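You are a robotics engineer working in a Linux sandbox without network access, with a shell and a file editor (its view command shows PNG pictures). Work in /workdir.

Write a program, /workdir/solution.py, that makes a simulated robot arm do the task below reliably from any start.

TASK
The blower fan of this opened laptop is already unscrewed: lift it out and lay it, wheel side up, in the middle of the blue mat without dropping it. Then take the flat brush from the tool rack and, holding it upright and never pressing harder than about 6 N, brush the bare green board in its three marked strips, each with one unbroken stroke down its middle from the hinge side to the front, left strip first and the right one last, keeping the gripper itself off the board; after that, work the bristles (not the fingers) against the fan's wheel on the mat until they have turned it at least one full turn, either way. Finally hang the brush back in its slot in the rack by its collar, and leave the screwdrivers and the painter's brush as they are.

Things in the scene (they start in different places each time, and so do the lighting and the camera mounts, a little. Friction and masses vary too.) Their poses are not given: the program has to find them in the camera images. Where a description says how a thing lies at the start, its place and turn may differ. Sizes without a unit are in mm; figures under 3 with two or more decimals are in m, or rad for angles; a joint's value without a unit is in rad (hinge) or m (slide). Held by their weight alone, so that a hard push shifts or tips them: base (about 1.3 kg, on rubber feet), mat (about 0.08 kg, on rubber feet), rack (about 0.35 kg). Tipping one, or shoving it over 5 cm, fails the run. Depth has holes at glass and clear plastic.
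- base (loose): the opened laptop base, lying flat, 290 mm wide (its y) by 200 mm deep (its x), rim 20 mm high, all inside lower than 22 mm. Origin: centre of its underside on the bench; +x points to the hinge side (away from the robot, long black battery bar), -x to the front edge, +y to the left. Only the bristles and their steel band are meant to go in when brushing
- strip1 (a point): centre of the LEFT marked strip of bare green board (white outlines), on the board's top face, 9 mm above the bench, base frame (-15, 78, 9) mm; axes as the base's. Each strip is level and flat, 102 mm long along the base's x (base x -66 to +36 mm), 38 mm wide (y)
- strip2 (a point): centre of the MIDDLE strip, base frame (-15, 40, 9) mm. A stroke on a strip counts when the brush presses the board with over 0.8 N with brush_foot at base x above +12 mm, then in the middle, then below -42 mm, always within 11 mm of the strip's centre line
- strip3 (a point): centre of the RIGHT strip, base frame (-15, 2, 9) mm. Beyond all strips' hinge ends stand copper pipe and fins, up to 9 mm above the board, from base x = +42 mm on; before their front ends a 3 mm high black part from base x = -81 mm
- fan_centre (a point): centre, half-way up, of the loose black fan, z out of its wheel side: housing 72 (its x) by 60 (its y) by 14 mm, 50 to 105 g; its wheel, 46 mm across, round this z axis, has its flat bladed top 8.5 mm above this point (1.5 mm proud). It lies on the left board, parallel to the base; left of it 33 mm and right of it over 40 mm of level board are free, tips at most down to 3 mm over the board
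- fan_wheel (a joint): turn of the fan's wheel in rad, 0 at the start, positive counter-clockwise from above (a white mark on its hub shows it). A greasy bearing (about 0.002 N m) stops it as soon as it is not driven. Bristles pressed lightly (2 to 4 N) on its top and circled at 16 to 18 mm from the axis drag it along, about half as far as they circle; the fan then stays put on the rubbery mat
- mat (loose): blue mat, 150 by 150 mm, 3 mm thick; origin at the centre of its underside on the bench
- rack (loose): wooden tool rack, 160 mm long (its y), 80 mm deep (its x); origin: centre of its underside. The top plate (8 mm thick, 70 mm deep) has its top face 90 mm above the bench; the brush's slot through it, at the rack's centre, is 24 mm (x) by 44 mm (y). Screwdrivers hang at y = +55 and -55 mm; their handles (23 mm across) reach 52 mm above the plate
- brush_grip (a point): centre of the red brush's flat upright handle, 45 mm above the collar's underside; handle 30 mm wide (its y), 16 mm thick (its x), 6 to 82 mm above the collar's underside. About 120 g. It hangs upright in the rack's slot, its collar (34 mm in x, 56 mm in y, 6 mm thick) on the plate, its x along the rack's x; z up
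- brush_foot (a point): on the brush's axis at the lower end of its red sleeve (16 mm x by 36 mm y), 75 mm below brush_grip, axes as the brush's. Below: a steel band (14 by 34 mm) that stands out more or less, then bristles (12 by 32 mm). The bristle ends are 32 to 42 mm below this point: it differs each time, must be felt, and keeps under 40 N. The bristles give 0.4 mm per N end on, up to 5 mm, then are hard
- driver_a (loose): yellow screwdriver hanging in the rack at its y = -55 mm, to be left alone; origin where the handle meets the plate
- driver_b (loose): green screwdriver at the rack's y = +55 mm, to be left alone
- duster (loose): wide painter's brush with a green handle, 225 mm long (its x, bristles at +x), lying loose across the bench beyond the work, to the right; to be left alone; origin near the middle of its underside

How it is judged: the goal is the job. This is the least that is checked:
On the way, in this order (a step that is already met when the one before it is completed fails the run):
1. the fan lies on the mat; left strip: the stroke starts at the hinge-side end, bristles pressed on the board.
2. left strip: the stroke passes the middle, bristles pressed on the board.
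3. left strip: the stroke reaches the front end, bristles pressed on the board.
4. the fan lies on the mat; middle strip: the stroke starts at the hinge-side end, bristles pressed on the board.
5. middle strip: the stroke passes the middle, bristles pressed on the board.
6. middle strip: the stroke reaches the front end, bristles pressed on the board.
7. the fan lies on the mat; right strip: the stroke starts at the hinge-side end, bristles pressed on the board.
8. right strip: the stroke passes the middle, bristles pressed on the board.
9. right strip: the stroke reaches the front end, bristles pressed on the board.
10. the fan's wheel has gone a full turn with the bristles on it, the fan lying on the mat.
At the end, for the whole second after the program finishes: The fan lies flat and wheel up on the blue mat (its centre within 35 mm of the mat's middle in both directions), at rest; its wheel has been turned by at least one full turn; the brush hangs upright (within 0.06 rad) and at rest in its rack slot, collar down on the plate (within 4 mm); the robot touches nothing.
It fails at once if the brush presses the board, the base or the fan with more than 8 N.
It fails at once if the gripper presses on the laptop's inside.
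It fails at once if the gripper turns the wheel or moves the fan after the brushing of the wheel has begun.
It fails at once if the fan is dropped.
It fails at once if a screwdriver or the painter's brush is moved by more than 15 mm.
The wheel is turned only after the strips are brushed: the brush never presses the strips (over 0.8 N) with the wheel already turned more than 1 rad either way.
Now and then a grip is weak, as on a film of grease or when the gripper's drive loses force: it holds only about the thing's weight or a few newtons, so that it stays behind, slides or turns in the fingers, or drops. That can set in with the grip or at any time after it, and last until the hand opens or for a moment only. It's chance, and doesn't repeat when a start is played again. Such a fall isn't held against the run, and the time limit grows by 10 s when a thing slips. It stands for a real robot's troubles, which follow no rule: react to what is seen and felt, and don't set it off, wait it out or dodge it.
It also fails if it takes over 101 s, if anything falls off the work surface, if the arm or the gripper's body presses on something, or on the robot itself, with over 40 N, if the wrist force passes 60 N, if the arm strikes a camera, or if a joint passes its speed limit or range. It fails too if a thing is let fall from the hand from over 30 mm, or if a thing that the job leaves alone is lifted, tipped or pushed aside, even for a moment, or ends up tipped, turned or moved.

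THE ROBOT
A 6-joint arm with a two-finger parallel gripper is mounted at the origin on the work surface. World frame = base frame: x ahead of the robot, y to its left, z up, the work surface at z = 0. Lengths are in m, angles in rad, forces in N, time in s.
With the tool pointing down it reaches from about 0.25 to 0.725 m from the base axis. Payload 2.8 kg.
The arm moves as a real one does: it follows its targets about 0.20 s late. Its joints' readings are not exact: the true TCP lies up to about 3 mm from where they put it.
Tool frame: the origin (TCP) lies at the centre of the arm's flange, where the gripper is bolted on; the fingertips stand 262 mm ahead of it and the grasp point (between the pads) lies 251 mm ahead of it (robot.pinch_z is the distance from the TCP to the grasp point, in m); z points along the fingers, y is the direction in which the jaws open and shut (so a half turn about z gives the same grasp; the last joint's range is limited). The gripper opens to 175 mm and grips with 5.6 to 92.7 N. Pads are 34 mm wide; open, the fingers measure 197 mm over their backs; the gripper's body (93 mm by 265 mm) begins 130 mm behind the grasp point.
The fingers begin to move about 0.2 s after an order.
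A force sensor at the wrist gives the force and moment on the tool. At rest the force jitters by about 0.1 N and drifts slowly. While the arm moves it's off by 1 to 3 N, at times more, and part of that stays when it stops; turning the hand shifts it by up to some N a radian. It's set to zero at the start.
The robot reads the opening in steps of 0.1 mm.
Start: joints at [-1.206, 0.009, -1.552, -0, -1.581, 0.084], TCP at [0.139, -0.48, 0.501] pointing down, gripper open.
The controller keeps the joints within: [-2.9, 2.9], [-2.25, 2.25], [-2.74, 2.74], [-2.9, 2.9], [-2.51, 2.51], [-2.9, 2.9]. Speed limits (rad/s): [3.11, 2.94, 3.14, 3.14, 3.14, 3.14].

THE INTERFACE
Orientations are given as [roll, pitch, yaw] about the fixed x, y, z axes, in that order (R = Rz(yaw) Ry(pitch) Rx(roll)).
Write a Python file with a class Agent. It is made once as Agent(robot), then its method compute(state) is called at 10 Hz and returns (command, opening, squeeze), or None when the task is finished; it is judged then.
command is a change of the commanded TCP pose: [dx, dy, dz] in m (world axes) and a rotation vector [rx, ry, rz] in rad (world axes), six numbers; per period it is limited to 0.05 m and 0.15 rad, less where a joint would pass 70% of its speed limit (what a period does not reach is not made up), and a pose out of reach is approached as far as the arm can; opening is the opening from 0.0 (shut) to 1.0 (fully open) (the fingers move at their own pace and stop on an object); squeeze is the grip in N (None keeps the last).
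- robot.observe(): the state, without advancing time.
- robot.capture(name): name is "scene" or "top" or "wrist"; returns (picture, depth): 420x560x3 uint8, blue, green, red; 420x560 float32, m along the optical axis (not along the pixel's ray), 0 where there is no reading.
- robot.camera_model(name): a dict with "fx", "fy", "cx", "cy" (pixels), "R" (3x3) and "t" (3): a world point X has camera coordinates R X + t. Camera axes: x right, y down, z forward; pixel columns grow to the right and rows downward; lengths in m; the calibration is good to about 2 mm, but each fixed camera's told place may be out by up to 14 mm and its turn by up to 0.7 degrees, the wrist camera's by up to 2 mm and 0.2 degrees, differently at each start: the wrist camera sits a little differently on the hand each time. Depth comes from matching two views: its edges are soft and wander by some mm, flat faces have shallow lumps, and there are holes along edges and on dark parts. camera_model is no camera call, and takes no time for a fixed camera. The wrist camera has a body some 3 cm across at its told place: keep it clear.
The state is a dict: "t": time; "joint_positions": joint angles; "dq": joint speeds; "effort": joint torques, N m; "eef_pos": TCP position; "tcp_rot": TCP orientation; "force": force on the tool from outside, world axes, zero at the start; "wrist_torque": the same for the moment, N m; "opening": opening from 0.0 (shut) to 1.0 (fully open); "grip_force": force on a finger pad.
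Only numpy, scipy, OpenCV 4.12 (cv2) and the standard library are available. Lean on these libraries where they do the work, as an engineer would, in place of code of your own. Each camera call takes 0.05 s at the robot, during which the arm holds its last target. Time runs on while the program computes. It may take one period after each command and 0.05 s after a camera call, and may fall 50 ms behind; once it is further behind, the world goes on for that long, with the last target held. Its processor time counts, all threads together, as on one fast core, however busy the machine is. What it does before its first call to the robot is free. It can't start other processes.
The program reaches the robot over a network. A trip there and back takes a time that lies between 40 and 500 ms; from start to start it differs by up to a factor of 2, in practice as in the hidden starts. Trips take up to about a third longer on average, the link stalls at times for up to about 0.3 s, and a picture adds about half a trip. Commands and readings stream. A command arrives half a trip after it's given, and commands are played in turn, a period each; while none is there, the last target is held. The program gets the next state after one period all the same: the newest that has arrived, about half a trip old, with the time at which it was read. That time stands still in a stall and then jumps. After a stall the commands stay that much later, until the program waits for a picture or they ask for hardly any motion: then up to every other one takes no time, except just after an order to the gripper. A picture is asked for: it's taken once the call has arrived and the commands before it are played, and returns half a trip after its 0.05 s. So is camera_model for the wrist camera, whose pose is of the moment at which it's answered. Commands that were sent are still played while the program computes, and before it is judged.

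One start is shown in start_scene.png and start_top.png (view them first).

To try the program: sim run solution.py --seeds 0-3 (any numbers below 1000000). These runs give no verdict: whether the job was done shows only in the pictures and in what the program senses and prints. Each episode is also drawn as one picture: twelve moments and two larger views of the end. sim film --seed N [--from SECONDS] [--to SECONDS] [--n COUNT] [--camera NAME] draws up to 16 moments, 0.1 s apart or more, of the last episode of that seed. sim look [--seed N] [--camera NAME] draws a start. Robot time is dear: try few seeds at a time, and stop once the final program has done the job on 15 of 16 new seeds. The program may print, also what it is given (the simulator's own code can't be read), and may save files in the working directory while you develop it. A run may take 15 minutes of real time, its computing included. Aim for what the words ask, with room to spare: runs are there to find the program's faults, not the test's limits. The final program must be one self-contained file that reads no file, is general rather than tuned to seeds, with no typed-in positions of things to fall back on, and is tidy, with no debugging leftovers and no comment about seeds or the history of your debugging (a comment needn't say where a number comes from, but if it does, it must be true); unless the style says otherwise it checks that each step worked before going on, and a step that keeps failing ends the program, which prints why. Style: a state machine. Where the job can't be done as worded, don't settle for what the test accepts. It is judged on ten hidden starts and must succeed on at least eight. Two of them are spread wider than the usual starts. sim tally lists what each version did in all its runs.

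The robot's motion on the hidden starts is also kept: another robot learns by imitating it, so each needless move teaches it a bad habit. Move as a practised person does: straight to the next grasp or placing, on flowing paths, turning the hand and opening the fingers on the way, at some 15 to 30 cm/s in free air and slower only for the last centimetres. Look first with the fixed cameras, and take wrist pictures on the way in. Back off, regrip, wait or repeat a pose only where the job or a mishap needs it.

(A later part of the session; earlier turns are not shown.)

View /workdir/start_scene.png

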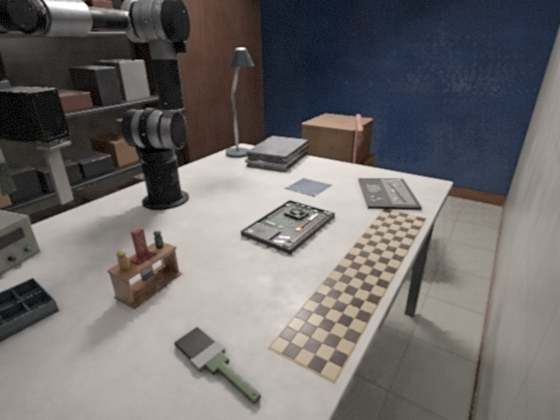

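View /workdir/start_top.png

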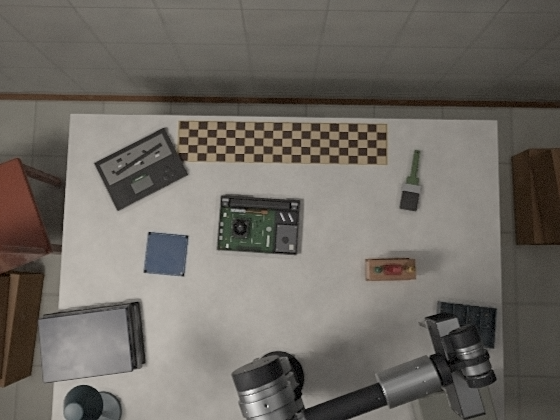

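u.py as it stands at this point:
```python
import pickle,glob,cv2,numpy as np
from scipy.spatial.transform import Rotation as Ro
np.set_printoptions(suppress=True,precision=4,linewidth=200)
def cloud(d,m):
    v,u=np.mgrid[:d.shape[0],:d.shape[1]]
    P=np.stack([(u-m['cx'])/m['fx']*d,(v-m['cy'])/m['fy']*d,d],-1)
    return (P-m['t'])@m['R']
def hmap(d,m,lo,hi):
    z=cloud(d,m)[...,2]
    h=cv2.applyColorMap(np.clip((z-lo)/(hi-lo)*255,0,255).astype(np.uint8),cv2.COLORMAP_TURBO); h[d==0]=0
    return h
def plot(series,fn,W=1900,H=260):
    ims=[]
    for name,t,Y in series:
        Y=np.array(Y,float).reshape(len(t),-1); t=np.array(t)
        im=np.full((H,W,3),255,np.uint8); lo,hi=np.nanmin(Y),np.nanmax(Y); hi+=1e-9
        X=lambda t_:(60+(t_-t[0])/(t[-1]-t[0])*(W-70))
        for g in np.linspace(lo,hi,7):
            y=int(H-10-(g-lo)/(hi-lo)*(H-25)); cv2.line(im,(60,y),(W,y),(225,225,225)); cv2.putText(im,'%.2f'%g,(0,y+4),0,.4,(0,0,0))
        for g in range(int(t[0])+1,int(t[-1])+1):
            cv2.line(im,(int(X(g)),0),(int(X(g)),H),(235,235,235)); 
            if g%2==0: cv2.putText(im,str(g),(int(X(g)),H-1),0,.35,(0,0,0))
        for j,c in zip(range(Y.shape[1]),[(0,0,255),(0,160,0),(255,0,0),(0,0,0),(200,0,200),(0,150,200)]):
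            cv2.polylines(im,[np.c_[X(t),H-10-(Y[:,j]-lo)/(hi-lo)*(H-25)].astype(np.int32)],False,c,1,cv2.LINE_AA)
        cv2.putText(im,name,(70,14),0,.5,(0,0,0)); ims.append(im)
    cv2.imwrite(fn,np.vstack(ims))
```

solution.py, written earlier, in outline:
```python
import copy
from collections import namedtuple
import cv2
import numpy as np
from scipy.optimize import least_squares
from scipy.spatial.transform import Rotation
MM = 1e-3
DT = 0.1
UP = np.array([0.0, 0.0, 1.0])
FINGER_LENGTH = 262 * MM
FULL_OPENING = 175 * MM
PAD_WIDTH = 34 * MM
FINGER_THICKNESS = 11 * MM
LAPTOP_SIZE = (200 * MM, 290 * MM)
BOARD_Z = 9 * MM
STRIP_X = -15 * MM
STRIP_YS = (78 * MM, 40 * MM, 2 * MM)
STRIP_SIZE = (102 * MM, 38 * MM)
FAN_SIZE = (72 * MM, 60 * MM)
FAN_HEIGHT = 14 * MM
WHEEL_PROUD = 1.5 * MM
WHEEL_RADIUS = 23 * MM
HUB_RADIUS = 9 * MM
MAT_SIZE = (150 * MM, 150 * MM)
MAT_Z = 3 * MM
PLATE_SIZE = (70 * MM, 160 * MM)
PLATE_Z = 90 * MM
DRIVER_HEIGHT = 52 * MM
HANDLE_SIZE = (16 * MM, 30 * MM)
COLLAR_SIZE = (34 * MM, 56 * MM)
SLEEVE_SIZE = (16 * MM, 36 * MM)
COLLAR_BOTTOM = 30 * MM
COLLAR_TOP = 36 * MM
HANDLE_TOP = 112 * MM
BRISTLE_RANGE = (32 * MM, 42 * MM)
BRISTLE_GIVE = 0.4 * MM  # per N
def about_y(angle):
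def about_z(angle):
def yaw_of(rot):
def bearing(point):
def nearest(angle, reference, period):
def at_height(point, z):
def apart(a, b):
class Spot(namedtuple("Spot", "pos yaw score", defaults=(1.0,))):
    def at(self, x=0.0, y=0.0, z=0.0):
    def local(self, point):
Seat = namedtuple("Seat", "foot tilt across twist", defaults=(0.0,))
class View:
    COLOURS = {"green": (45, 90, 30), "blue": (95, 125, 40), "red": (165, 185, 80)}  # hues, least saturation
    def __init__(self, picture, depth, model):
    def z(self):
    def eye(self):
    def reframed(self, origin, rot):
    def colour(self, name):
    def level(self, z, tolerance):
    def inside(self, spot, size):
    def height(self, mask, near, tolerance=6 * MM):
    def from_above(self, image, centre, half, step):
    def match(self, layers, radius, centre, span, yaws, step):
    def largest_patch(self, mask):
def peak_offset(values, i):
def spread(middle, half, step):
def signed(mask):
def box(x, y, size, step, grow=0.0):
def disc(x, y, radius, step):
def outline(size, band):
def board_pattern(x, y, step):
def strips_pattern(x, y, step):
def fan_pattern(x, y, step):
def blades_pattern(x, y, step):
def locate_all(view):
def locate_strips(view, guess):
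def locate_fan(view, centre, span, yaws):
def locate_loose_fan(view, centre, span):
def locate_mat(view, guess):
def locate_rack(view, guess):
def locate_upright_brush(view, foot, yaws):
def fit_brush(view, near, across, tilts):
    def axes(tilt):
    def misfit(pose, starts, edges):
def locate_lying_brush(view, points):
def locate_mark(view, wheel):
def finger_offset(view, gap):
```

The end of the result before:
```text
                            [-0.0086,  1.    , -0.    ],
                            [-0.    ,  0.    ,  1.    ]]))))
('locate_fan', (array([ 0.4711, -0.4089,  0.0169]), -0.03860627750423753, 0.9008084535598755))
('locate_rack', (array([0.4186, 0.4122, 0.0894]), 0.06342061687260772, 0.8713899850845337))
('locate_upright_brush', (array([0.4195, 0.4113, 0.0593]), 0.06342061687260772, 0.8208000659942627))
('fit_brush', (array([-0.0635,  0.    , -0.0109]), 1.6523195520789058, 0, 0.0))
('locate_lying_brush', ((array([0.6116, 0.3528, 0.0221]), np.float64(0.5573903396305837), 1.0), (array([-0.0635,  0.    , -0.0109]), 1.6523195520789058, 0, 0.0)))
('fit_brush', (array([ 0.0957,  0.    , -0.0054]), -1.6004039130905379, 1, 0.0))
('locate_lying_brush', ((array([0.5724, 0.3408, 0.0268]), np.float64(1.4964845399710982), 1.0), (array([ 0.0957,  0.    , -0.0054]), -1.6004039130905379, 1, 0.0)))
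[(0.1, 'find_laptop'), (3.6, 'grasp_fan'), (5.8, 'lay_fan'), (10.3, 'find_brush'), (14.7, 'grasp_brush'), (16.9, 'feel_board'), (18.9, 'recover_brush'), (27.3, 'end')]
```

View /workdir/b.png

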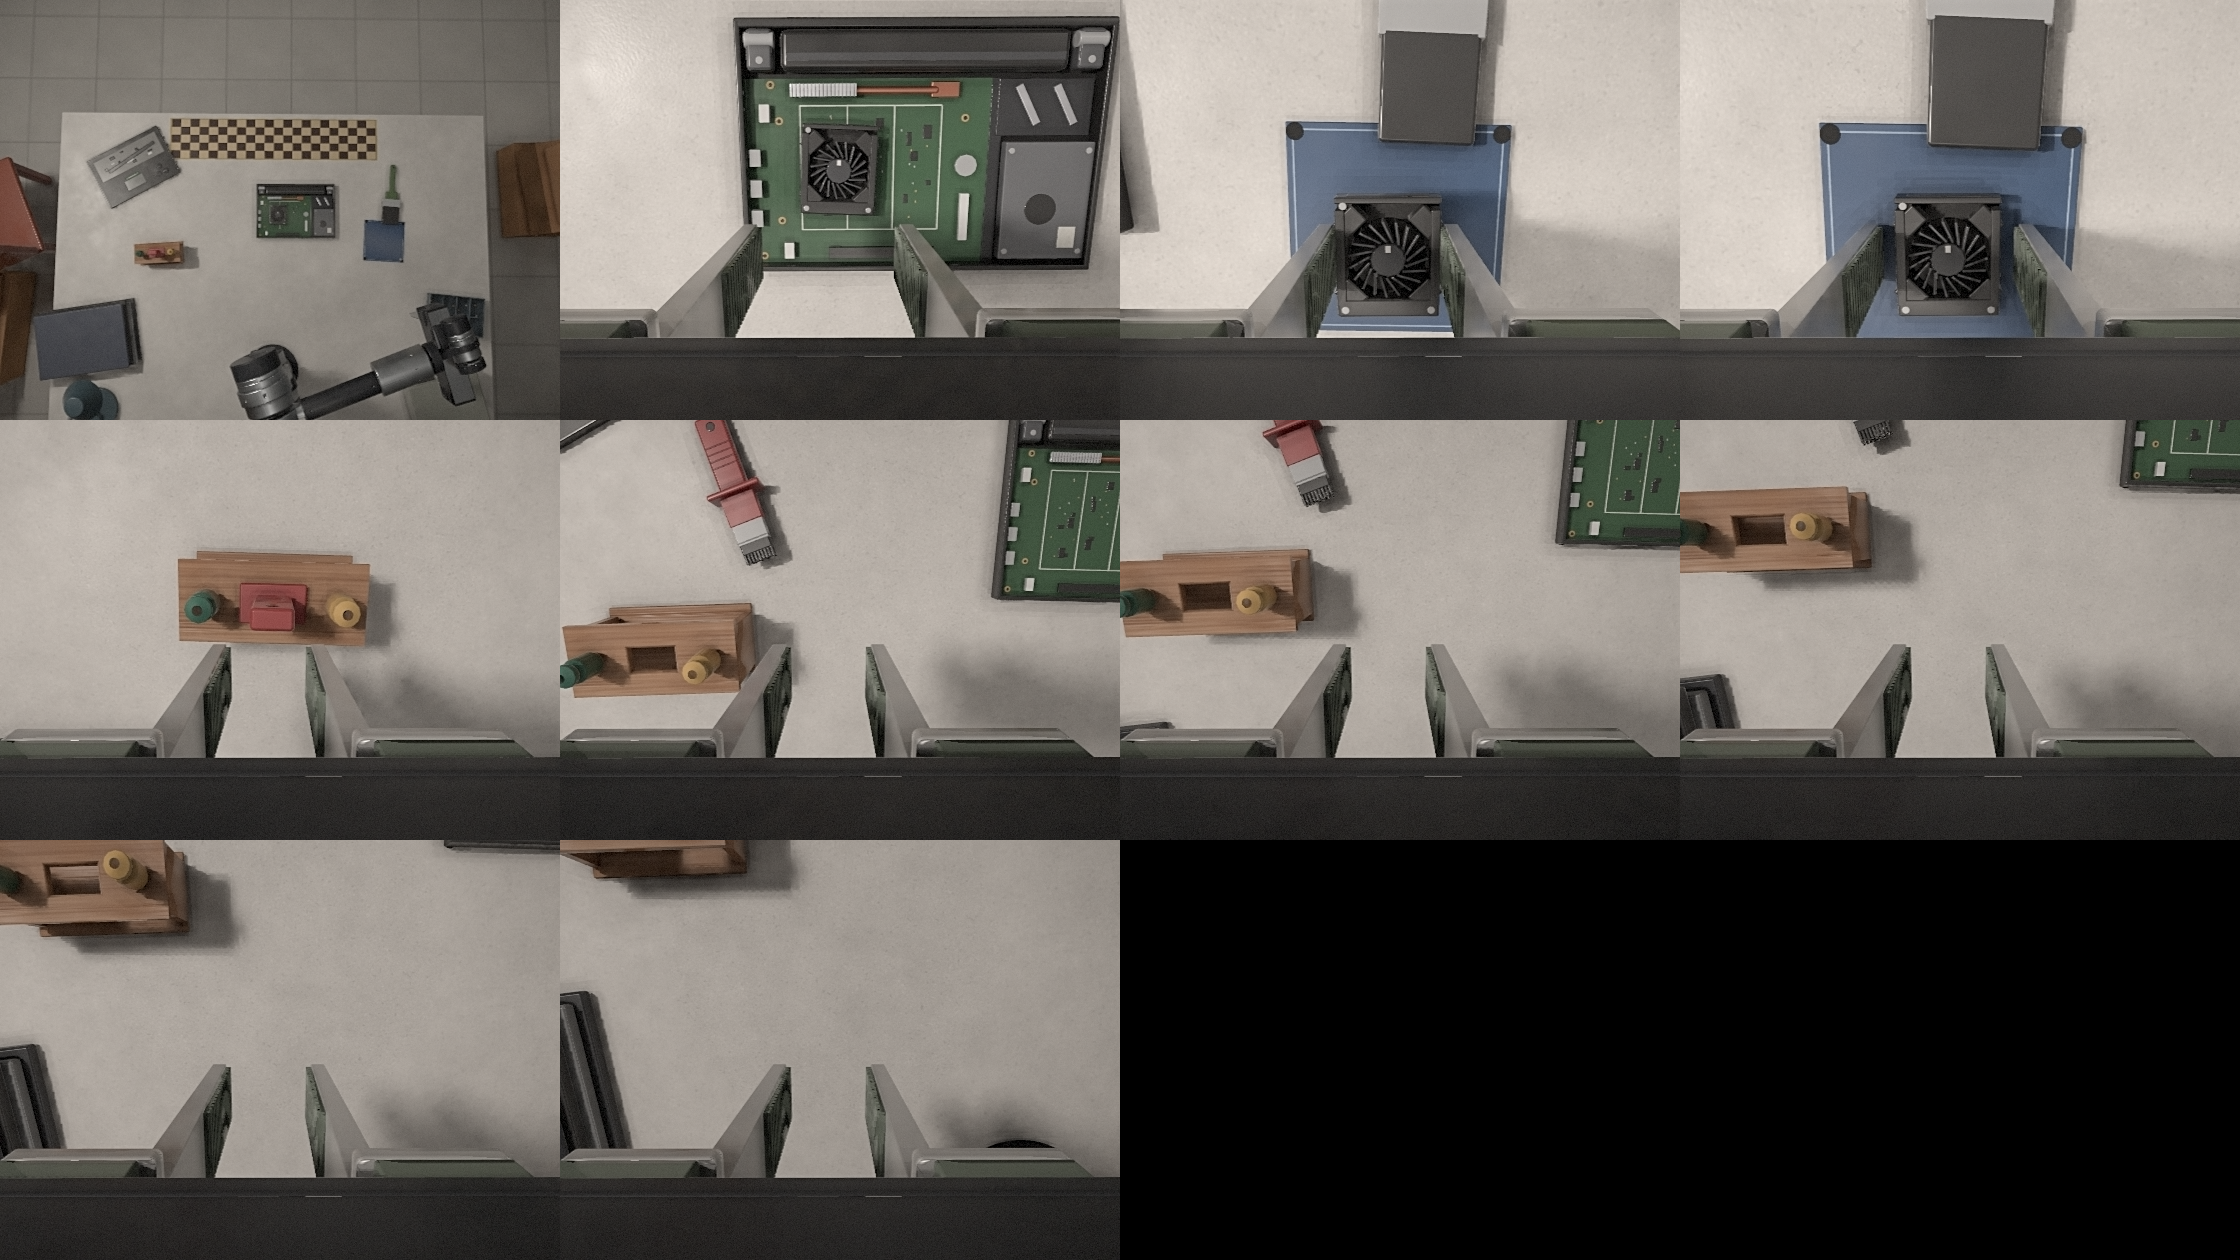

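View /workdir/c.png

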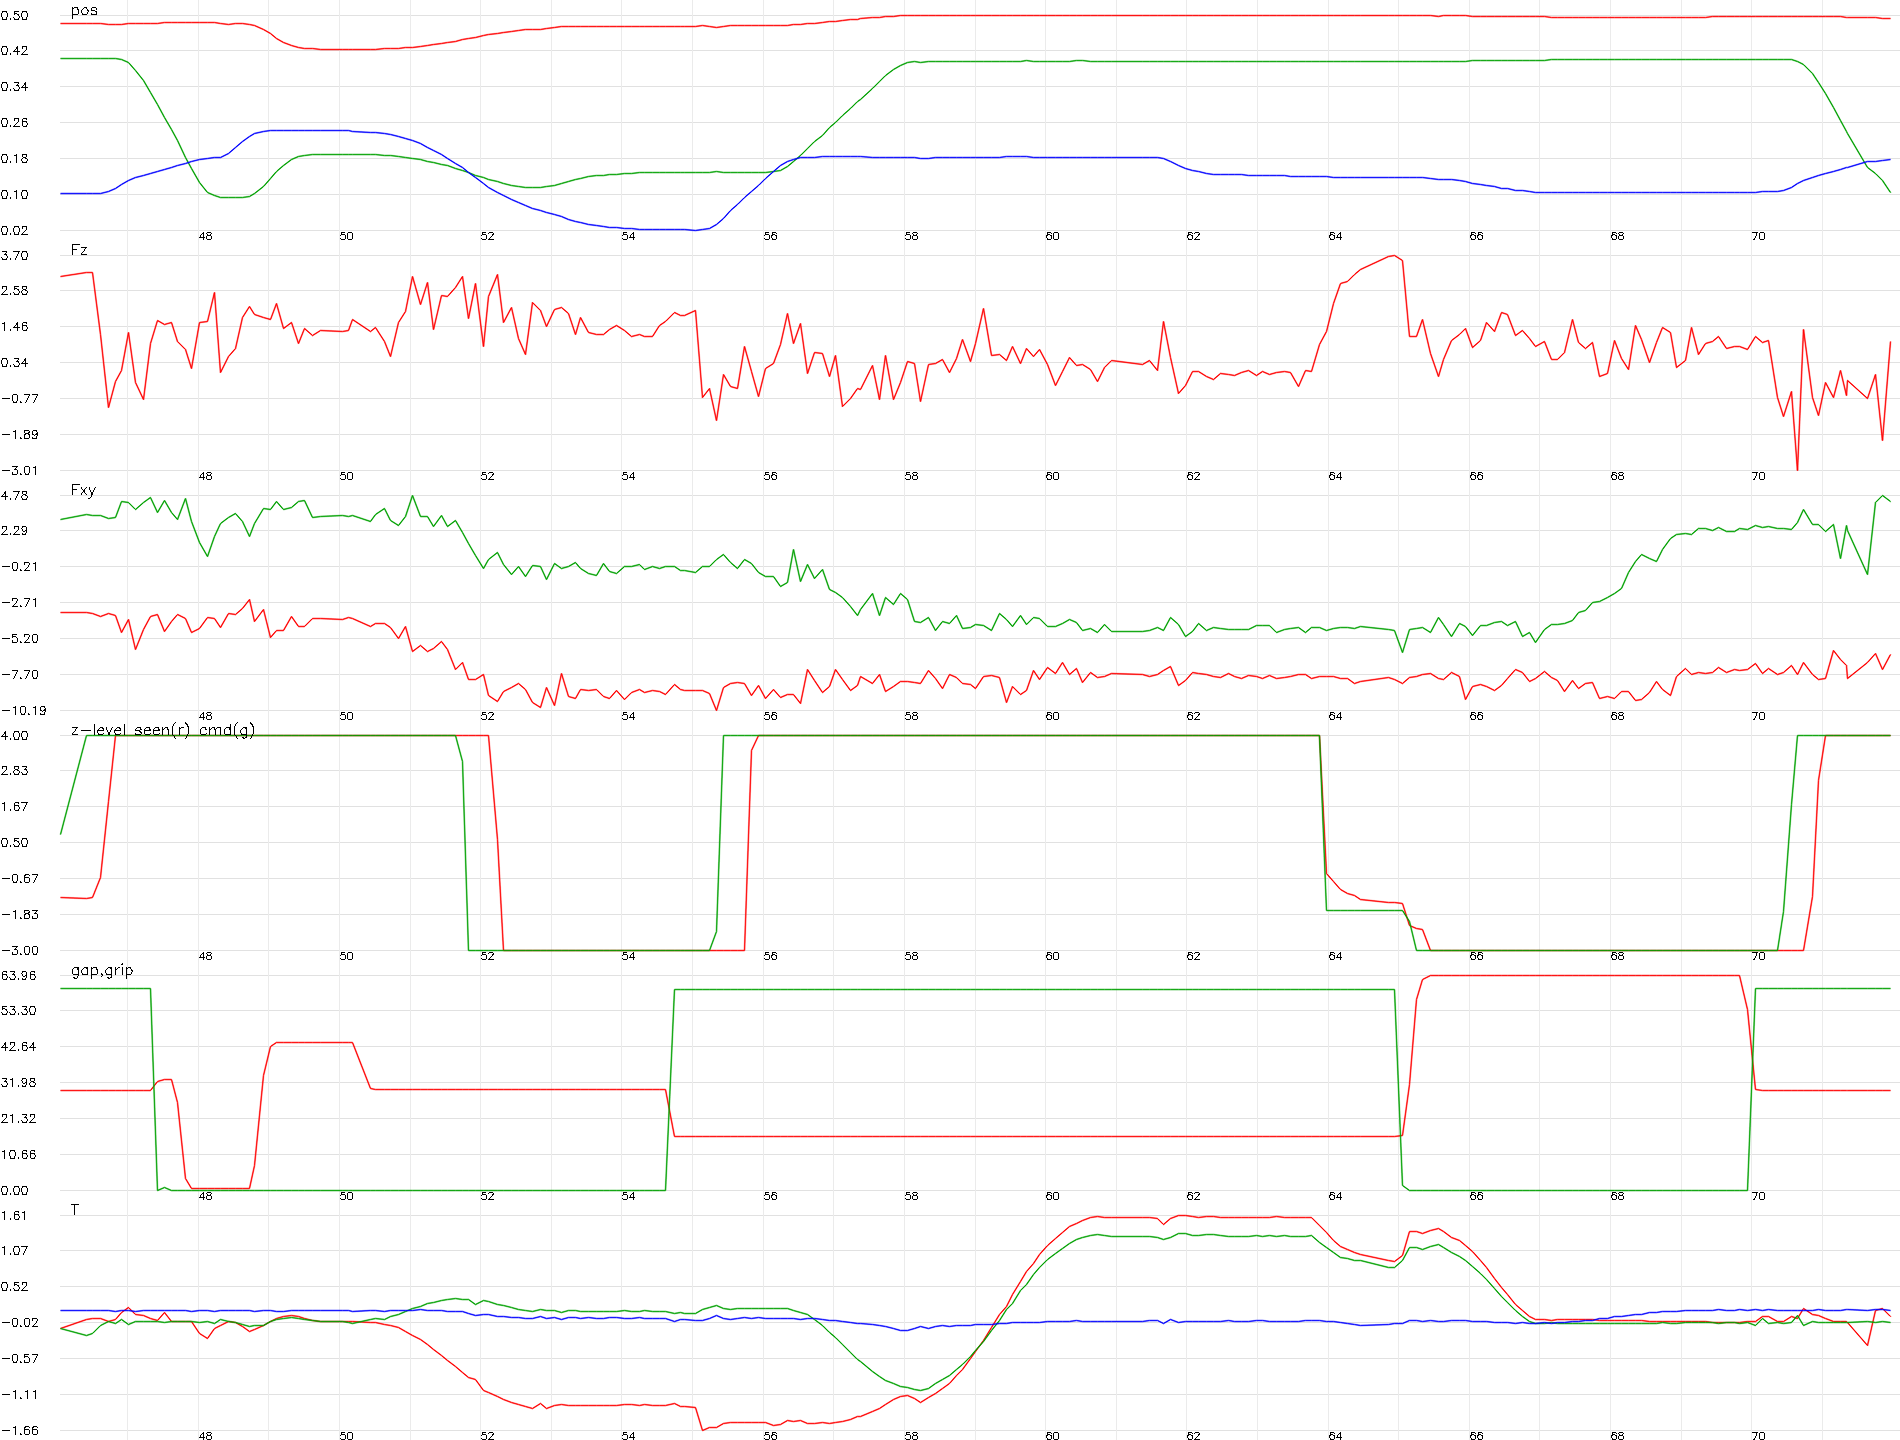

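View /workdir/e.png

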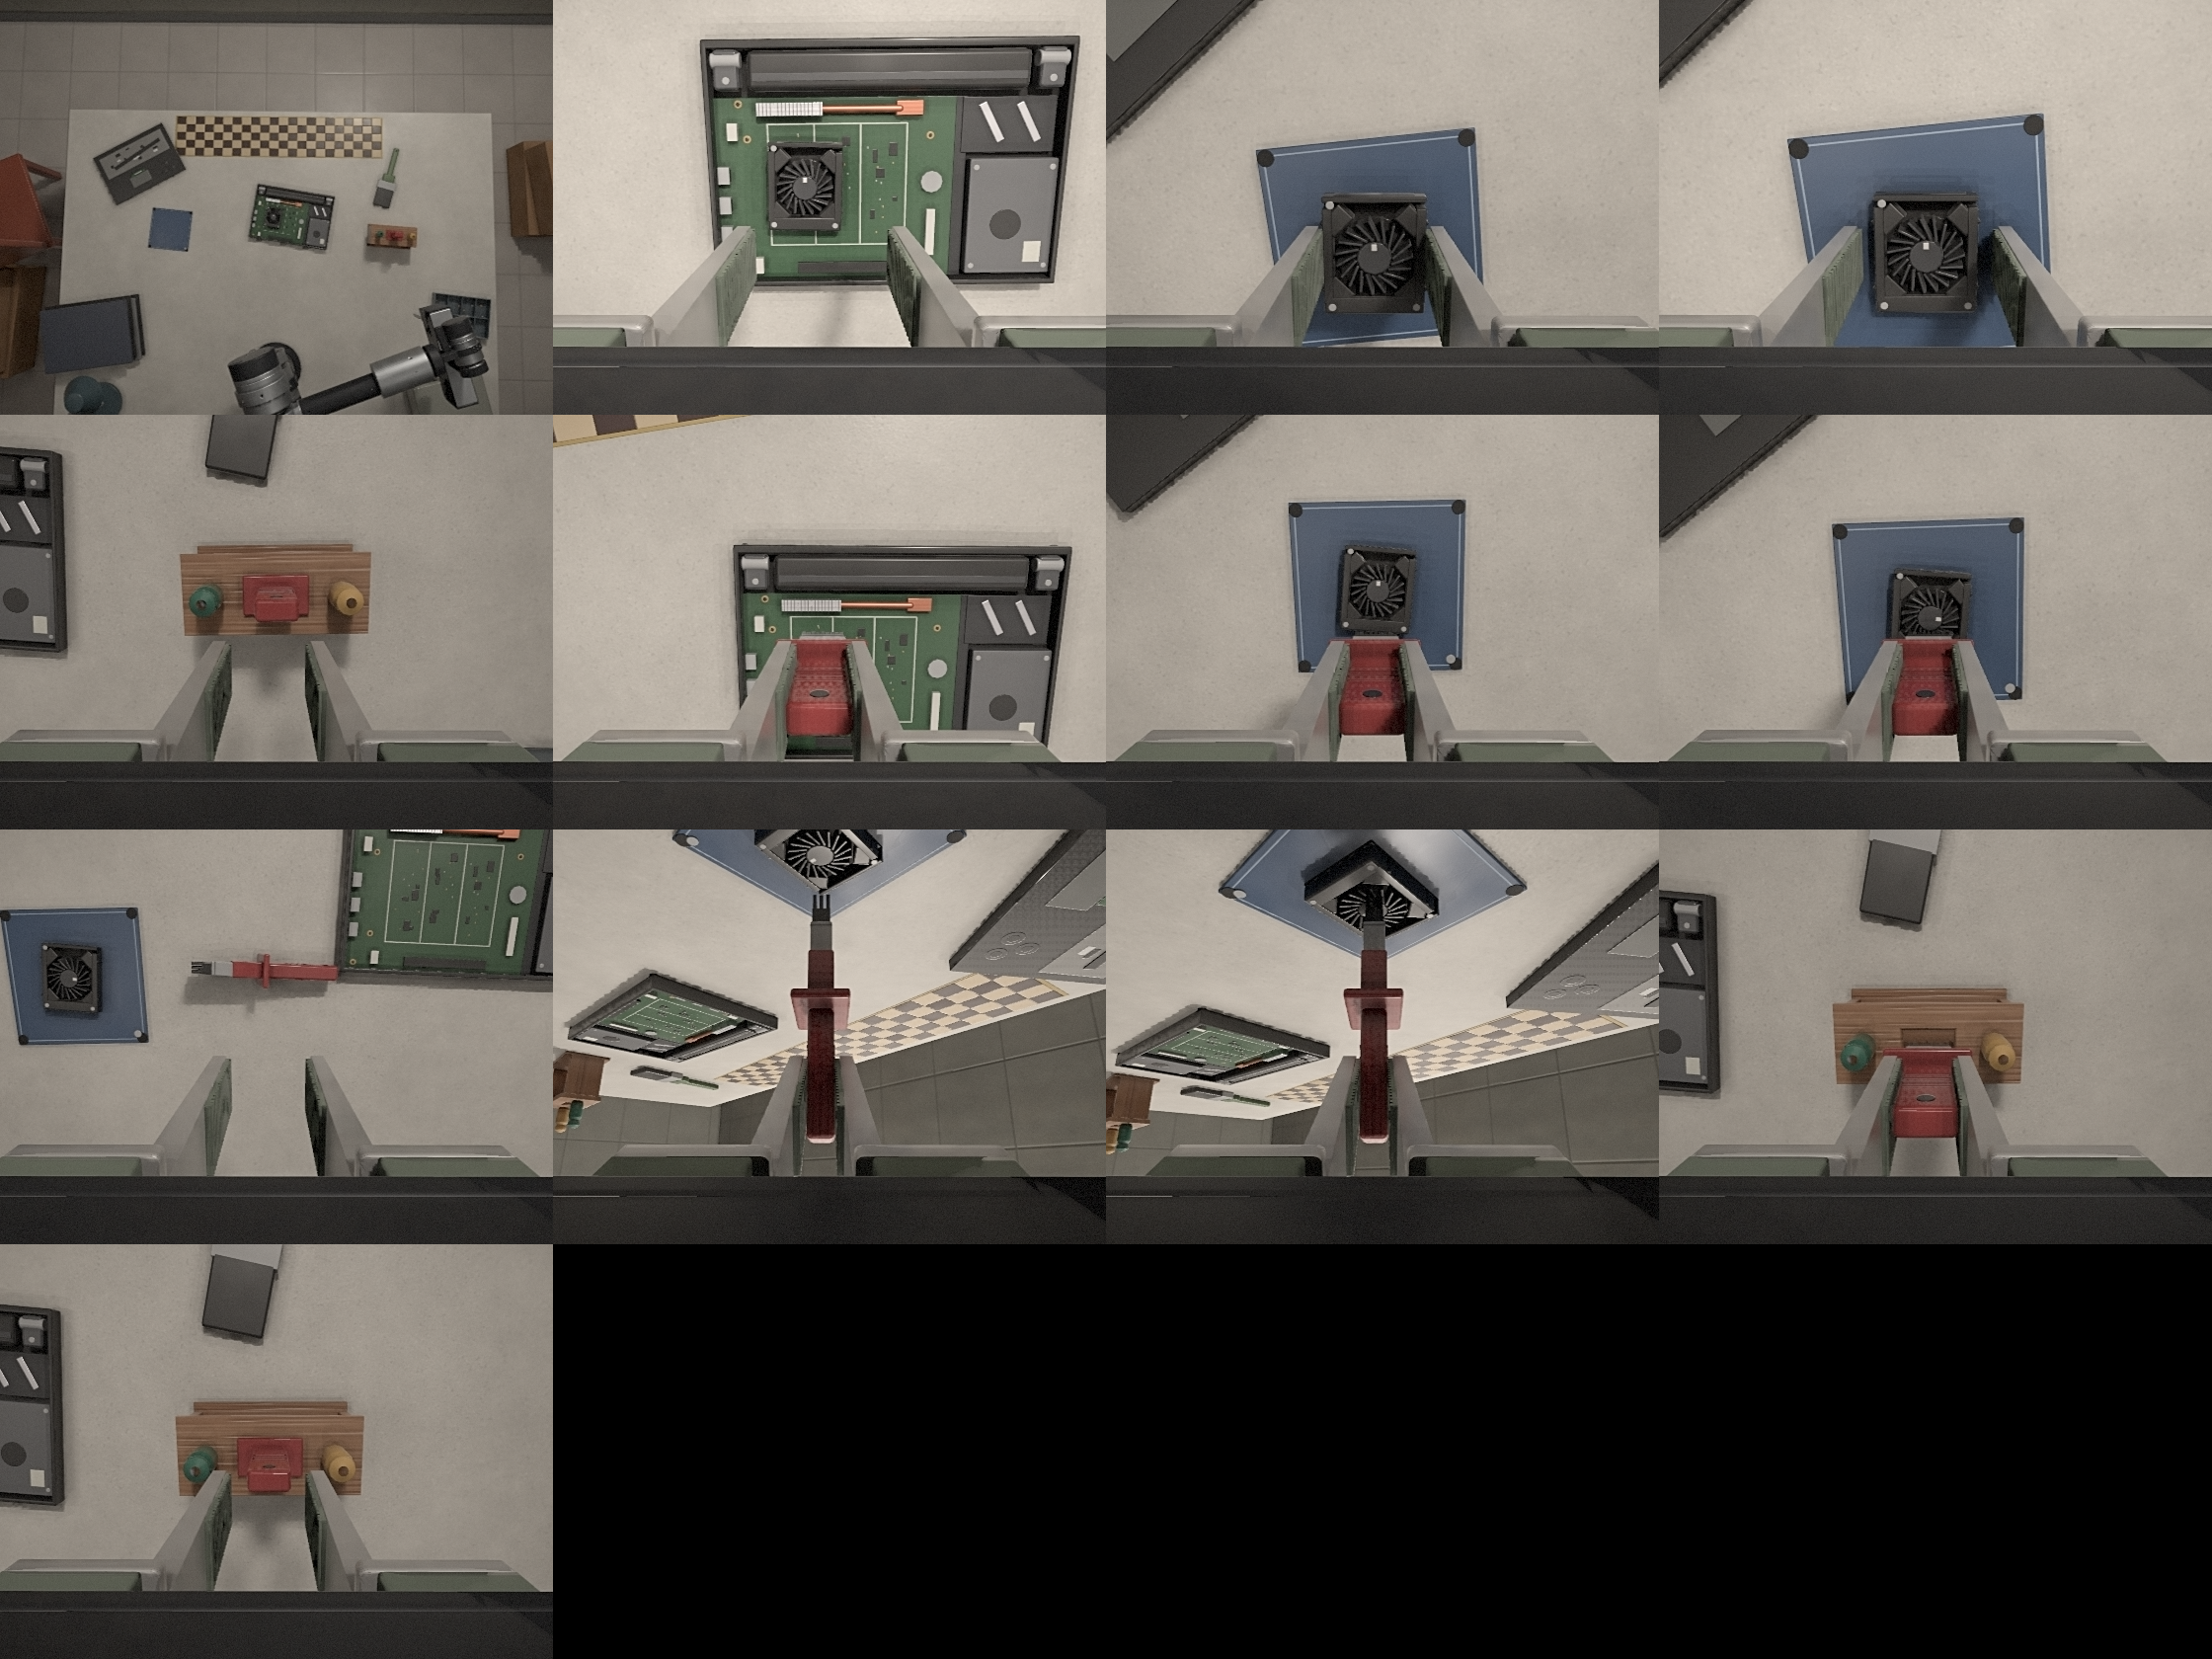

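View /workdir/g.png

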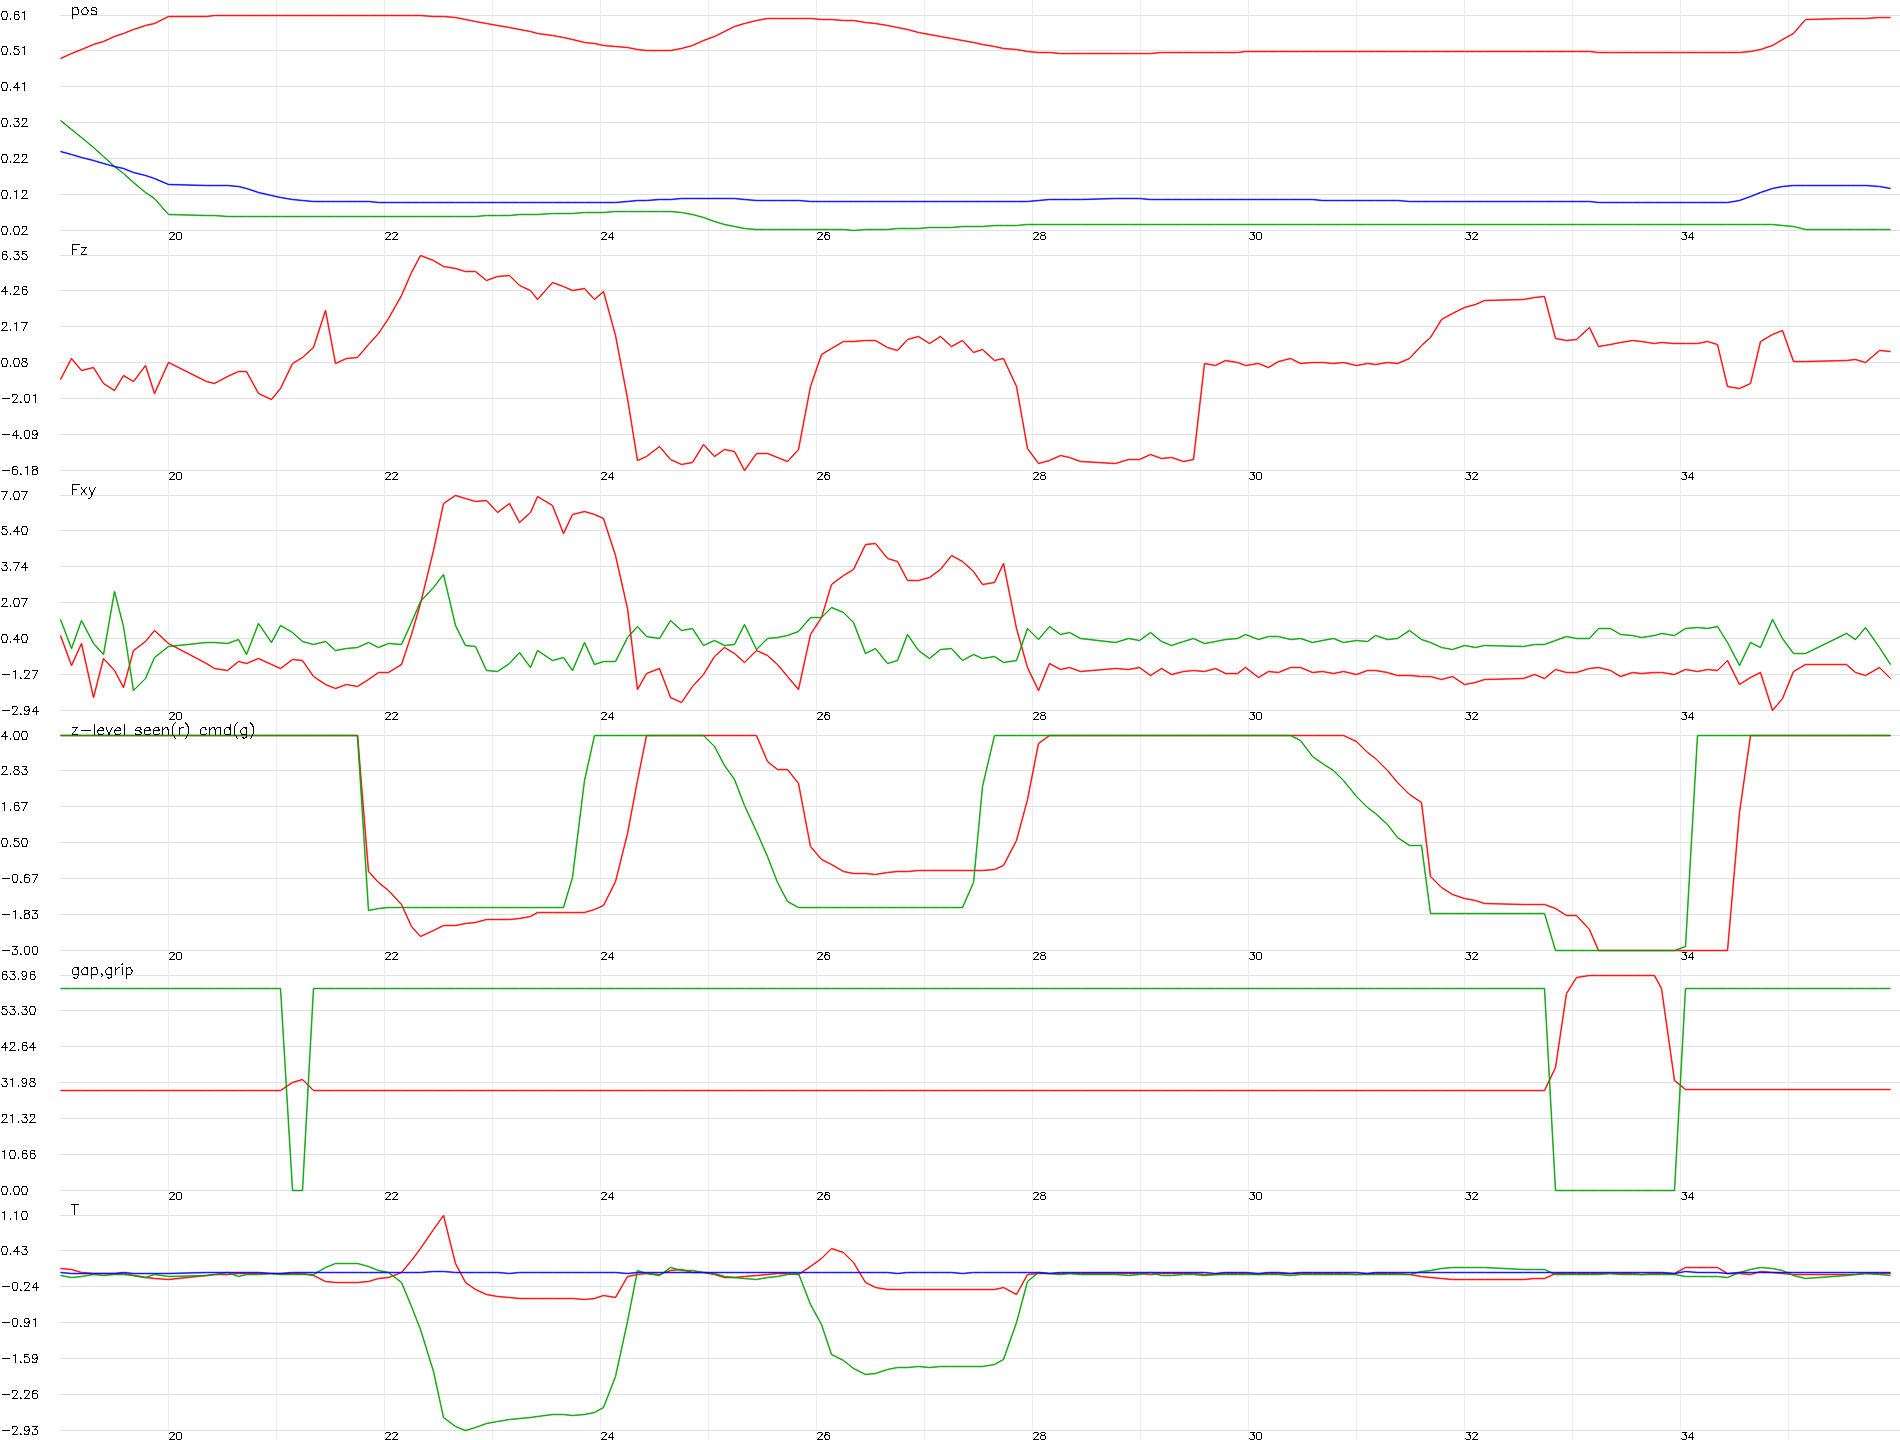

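```bash
cd /workdir; python3 - <<'E'
from u import *
import solution as S
o=pickle.load(open('d/f_1685382.pkl','rb'))
for l in o['log']:
    t=l['st']['t']
    if (54.3<t<54.7 or 60.8<t<61.3 or 64.7<t<65 or 69.5<t<70 or 73.5<t<77.2): print('%.2f'%t,l['name'][:8],(l['seen']*1e3).round(1),(l['pos']*1e3).round(1),l['st']['force'].round(1),l['st']['tcp_rot'].round(3),round(l['st']['opening']*175,1))
print(o['notes'][-5:])
ims=[]
for f,i in (('d/f_1685752.pkl',5),('d/f_1685382.pkl',8),('d/e_1452890.pkl',5)):
    o=pickle.load(open(f,'rb')); v=S.View(*o['views'][i]); p=o['views'][i][0].copy(); q=p.copy(); q[v.colour('red')]=(0,255,255)
    ims.append(np.vstack([p,q]))
    pts=v.largest_patch(v.colour('red')&(v.z<.19)); 
    m=v.colour('red'); k=cv2.dilate(m.astype('u1'),np.ones((5,5)))>0; print(np.percentile(v.hue[m],[5,50,95]),np.percentile(v.saturation[m],[5,50,95]))
cv2.imwrite('a.png',np.hstack(ims))
E
```

View /workdir/a.png

```text
54.32 pick_up_ [474.4 147.4  19.6] [474.6 147.7  18.6] [-9.  -0.4 -0.1] [-3.141 -0.699  1.424] 30.0
54.43 pick_up_ [474.5 147.7  19.2] [474.6 147.7  18.6] [-8.9 -0.2 -0.1] [-3.142 -0.699  1.424] 30.0
54.53 pick_up_ [474.6 147.8  19.1] [474.6 147.7  18.6] [-8.9 -0.3  0.3] [ 3.142 -0.699  1.424] 30.0
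54.62 pick_up_ [474.6 147.8  19.1] [474.6 147.7  18.6] [-9.1 -0.2  0.4] [ 3.141 -0.699  1.424] 30.0
60.83 regrip_b [498.8 395.9 181.3] [498.8 395.7 181.1] [-7.8 -4.2 -1. ] [3.141 1.04  2.25 ] 15.9
60.93 regrip_b [498.8 395.8 181.6] [498.8 395.7 179. ] [-7.7 -4.7 -0.8] [3.14  1.043 2.248] 15.9
64.85 regrip_b [498.7 395.8 136.7] [498.8 395.7 136.4] [-7.9 -4.6  2.7] [3.141 1.046 2.25 ] 15.9
64.94 regrip_b [498.7 395.8 136.7] [498.8 395.7 136.4] [-8.1 -4.6  2.7] [3.141 1.046 2.25 ] 15.9
69.53 regrip_b [495.4 400.6 103.8] [495.5 399.8 103.8] [-7.2  2.5  0.2] [-3.141 -0.001  0.684] 64.0
69.64 regrip_b [495.6 400.5 103.8] [495.5 399.8 103.8] [-7.6  2.3 -0.2] [-3.141 -0.001  0.681] 64.0
69.76 regrip_b [495.7 400.4 103.9] [495.5 399.8 103.8] [-7.3  2.3 -0.1] [-3.141 -0.002  0.679] 64.0
69.83 regrip_b [495.7 400.4 103.9] [495.5 399.8 103.8] [-7.4  2.5 -0.1] [-3.141 -0.002  0.679] 64.0
69.94 regrip_b [495.7 400.4 103.9] [495.5 399.8 103.8] [-7.4  2.4 -0.2] [-3.141 -0.002  0.679] 53.8
73.56 hang_bru [ 482.7 -355.5  240. ] [ 481.6 -410.7  202.1] [-3.7  2.5 -1.6] [ 3.14  -0.001  0.011] 29.6
73.65 hang_bru [ 482.2 -375.2  239.6] [ 481.6 -410.7  199.6] [-4.3  2.1 -1.1] [ 3.14  -0.001 -0.007] 29.6
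73.76 hang_bru [ 481.3 -392.8  236.3] [ 481.6 -410.7  199.6] [-3.5  1.9 -0.1] [ 3.14  -0.001 -0.026] 29.6
73.85 hang_bru [ 480.  -401.4  229.1] [ 481.6 -410.7  199.6] [-4.3  1.3 -1.4] [-3.141  0.003 -0.038] 29.6
73.96 hang_bru [ 481.5 -407.6  219.5] [ 481.6 -410.7  199.6] [-4.5  2.2 -1.4] [ 3.14  -0.001 -0.05 ] 29.6
74.05 hang_bru [ 481.5 -409.   211.3] [ 481.6 -410.7  199.6] [-3.4  2.9 -2.5] [ 3.141 -0.    -0.056] 29.6
74.15 hang_bru [ 481.5 -409.5  205.2] [ 481.6 -410.7  199.6] [-3.8  2.8 -2.8] [ 3.141  0.    -0.061] 29.6
74.25 hang_bru [ 481.6 -410.8  200.5] [ 481.4 -410.7  197.2] [-4.1  3.4 -1.3] [ 3.141 -0.    -0.064] 29.6
74.71 hang_bru [ 481.7 -410.8  200.1] [ 480.9 -410.7  189.8] [-4.1  3.2 -1.2] [ 3.141 -0.001 -0.066] 29.6
74.82 hang_bru [ 481.7 -410.8  199.9] [ 480.8 -410.7  179.9] [-4.2  3.3 -1.1] [ 3.141 -0.001 -0.067] 29.6
74.92 hang_bru [ 481.7 -410.9  198.6] [ 480.8 -410.7  170. ] [-4.6  3.  -0.9] [ 3.141 -0.001 -0.067] 29.6
75.00 hang_bru [ 481.6 -410.9  195.1] [ 480.8 -410.7  160.1] [-3.8  4.  -0.4] [ 3.141 -0.001 -0.067] 29.6
75.12 hang_bru [ 481.1 -410.7  187. ] [ 480.8 -410.7  150.1] [-3.5  4.1 -0.8] [ 3.142 -0.001 -0.067] 29.6
75.21 hang_bru [ 480.9 -410.6  179.4] [ 480.8 -410.7  140.2] [-3.8  3.7 -0.9] [ 3.142 -0.001 -0.067] 29.6
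75.32 hang_bru [ 480.9 -410.6  170. ] [ 480.8 -410.7  130.3] [-3.5  2.4 -1.6] [ 3.142 -0.001 -0.067] 29.6
75.41 hang_bru [ 481.  -410.7  161.5] [ 480.8 -410.7  121.7] [-4.2  2.4 -0.8] [ 3.142 -0.001 -0.067] 29.6
75.52 hang_bru [ 481.  -410.7  150.9] [ 480.8 -410.7  117.9] [-4.4  3.1 -1.3] [ 3.142 -0.001 -0.067] 29.6
75.60 hang_bru [ 480.9 -410.7  142.6] [ 480.8 -410.7  115.9] [-4.1  3.9 -1.4] [-3.142 -0.    -0.067] 29.6
75.69 hang_bru [ 480.9 -410.6  133.9] [ 480.8 -410.7  113.9] [-3.8  3.6 -1.1] [-3.141 -0.    -0.067] 29.6
75.81 hang_bru [ 480.7 -410.5  124.8] [ 480.8 -410.7  111.9] [-3.4  3.5 -1.7] [-3.141  0.    -0.067] 29.6
75.92 hang_bru [ 480.7 -410.5  119.9] [ 480.8 -410.7  110.3] [-3.9  3.8 -1.5] [-3.141  0.    -0.067] 29.6
76.01 hang_bru [ 480.9 -410.7  117.3] [ 480.8 -410.7  110.3] [-4.4  3.5 -1.5] [ 3.142 -0.001 -0.067] 29.6
76.11 hang_bru [ 481.  -410.7  115.1] [ 480.8 -410.7  110.3] [-4.3  3.7 -1.6] [ 3.141 -0.001 -0.067] 29.6
76.21 hang_bru [ 480.9 -410.7  113. ] [ 480.8 -410.7  110.3] [-4.1  2.7 -1.2] [ 3.141 -0.001 -0.067] 29.6
76.31 hang_bru [ 480.9 -410.6  111.6] [ 480.8 -410.7  110.3] [-4.2  3.  -1.5] [ 3.142 -0.001 -0.067] 29.6
76.42 hang_bru [ 480.9 -410.7  111. ] [ 480.8 -410.7  110.3] [-4.   3.3 -1.2] [ 3.142 -0.001 -0.067] 29.6
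76.51 hang_bru [ 480.9 -410.7  110.8] [ 480.8 -410.7  110.3] [-4.2  3.4 -1.3] [ 3.141 -0.001 -0.067] 29.6
76.61 hang_bru [ 481.  -410.7  110.8] [ 480.8 -410.7  112.7] [-4.3  3.3 -0.1] [ 3.141 -0.001 -0.067] 38.8
76.72 hang_bru [ 481.  -410.7  110.8] [ 480.8 -410.7  119.9] [-4.3  3.4 -0. ] [ 3.141 -0.001 -0.067] 43.5
76.77 hang_bru [ 481.  -410.7  110.9] [ 480.8 -410.7  131.8] [-4.1  3.4 -0.1] [ 3.141 -0.001 -0.067] 43.8
76.77 hang_bru [ 481.  -410.7  110.9] [ 480.8 -410.7  148.5] [-4.1  3.4 -0.1] [ 3.141 -0.001 -0.067] 43.8
77.01 hang_bru [ 480.4 -410.3  111.6] [ 480.8 -410.7  168.8] [-4.5  3.5 -0.2] [-3.141  0.001 -0.067] 43.9
77.12 hang_bru [ 480.3 -410.2  114.8] [ 480.8 -410.7  185.5] [-4.2  3.3 -1. ] [-3.14   0.002 -0.067] 43.9
[('fit_brush', (array([ 0.0694,  0.    , -0.034 ]), -1.0465085378270134, 0, 0.0)), ('fit_brush', (array([ 0.0008,  0.    , -0.0472]), 0.0, 1, 0.0)), ('locate_rack', (array([ 0.4821, -0.4105,  0.0929]), -0.06345050526317288, 0.7021240592002869)), ('locate_rack', (array([ 0.482 , -0.4106,  0.0936]), -0.06195692386478263, 0.7545129656791687)), ('locate_upright_brush', (array([ 0.4831, -0.4113,  0.0632]), -0.06195692386478263, 0.7731290459632874))]
[179. 179. 181.] [ 80.  90. 159.]
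[179. 179. 181.] [ 86. 110. 129.]
[180. 180. 181.] [ 84. 104. 117.]
```

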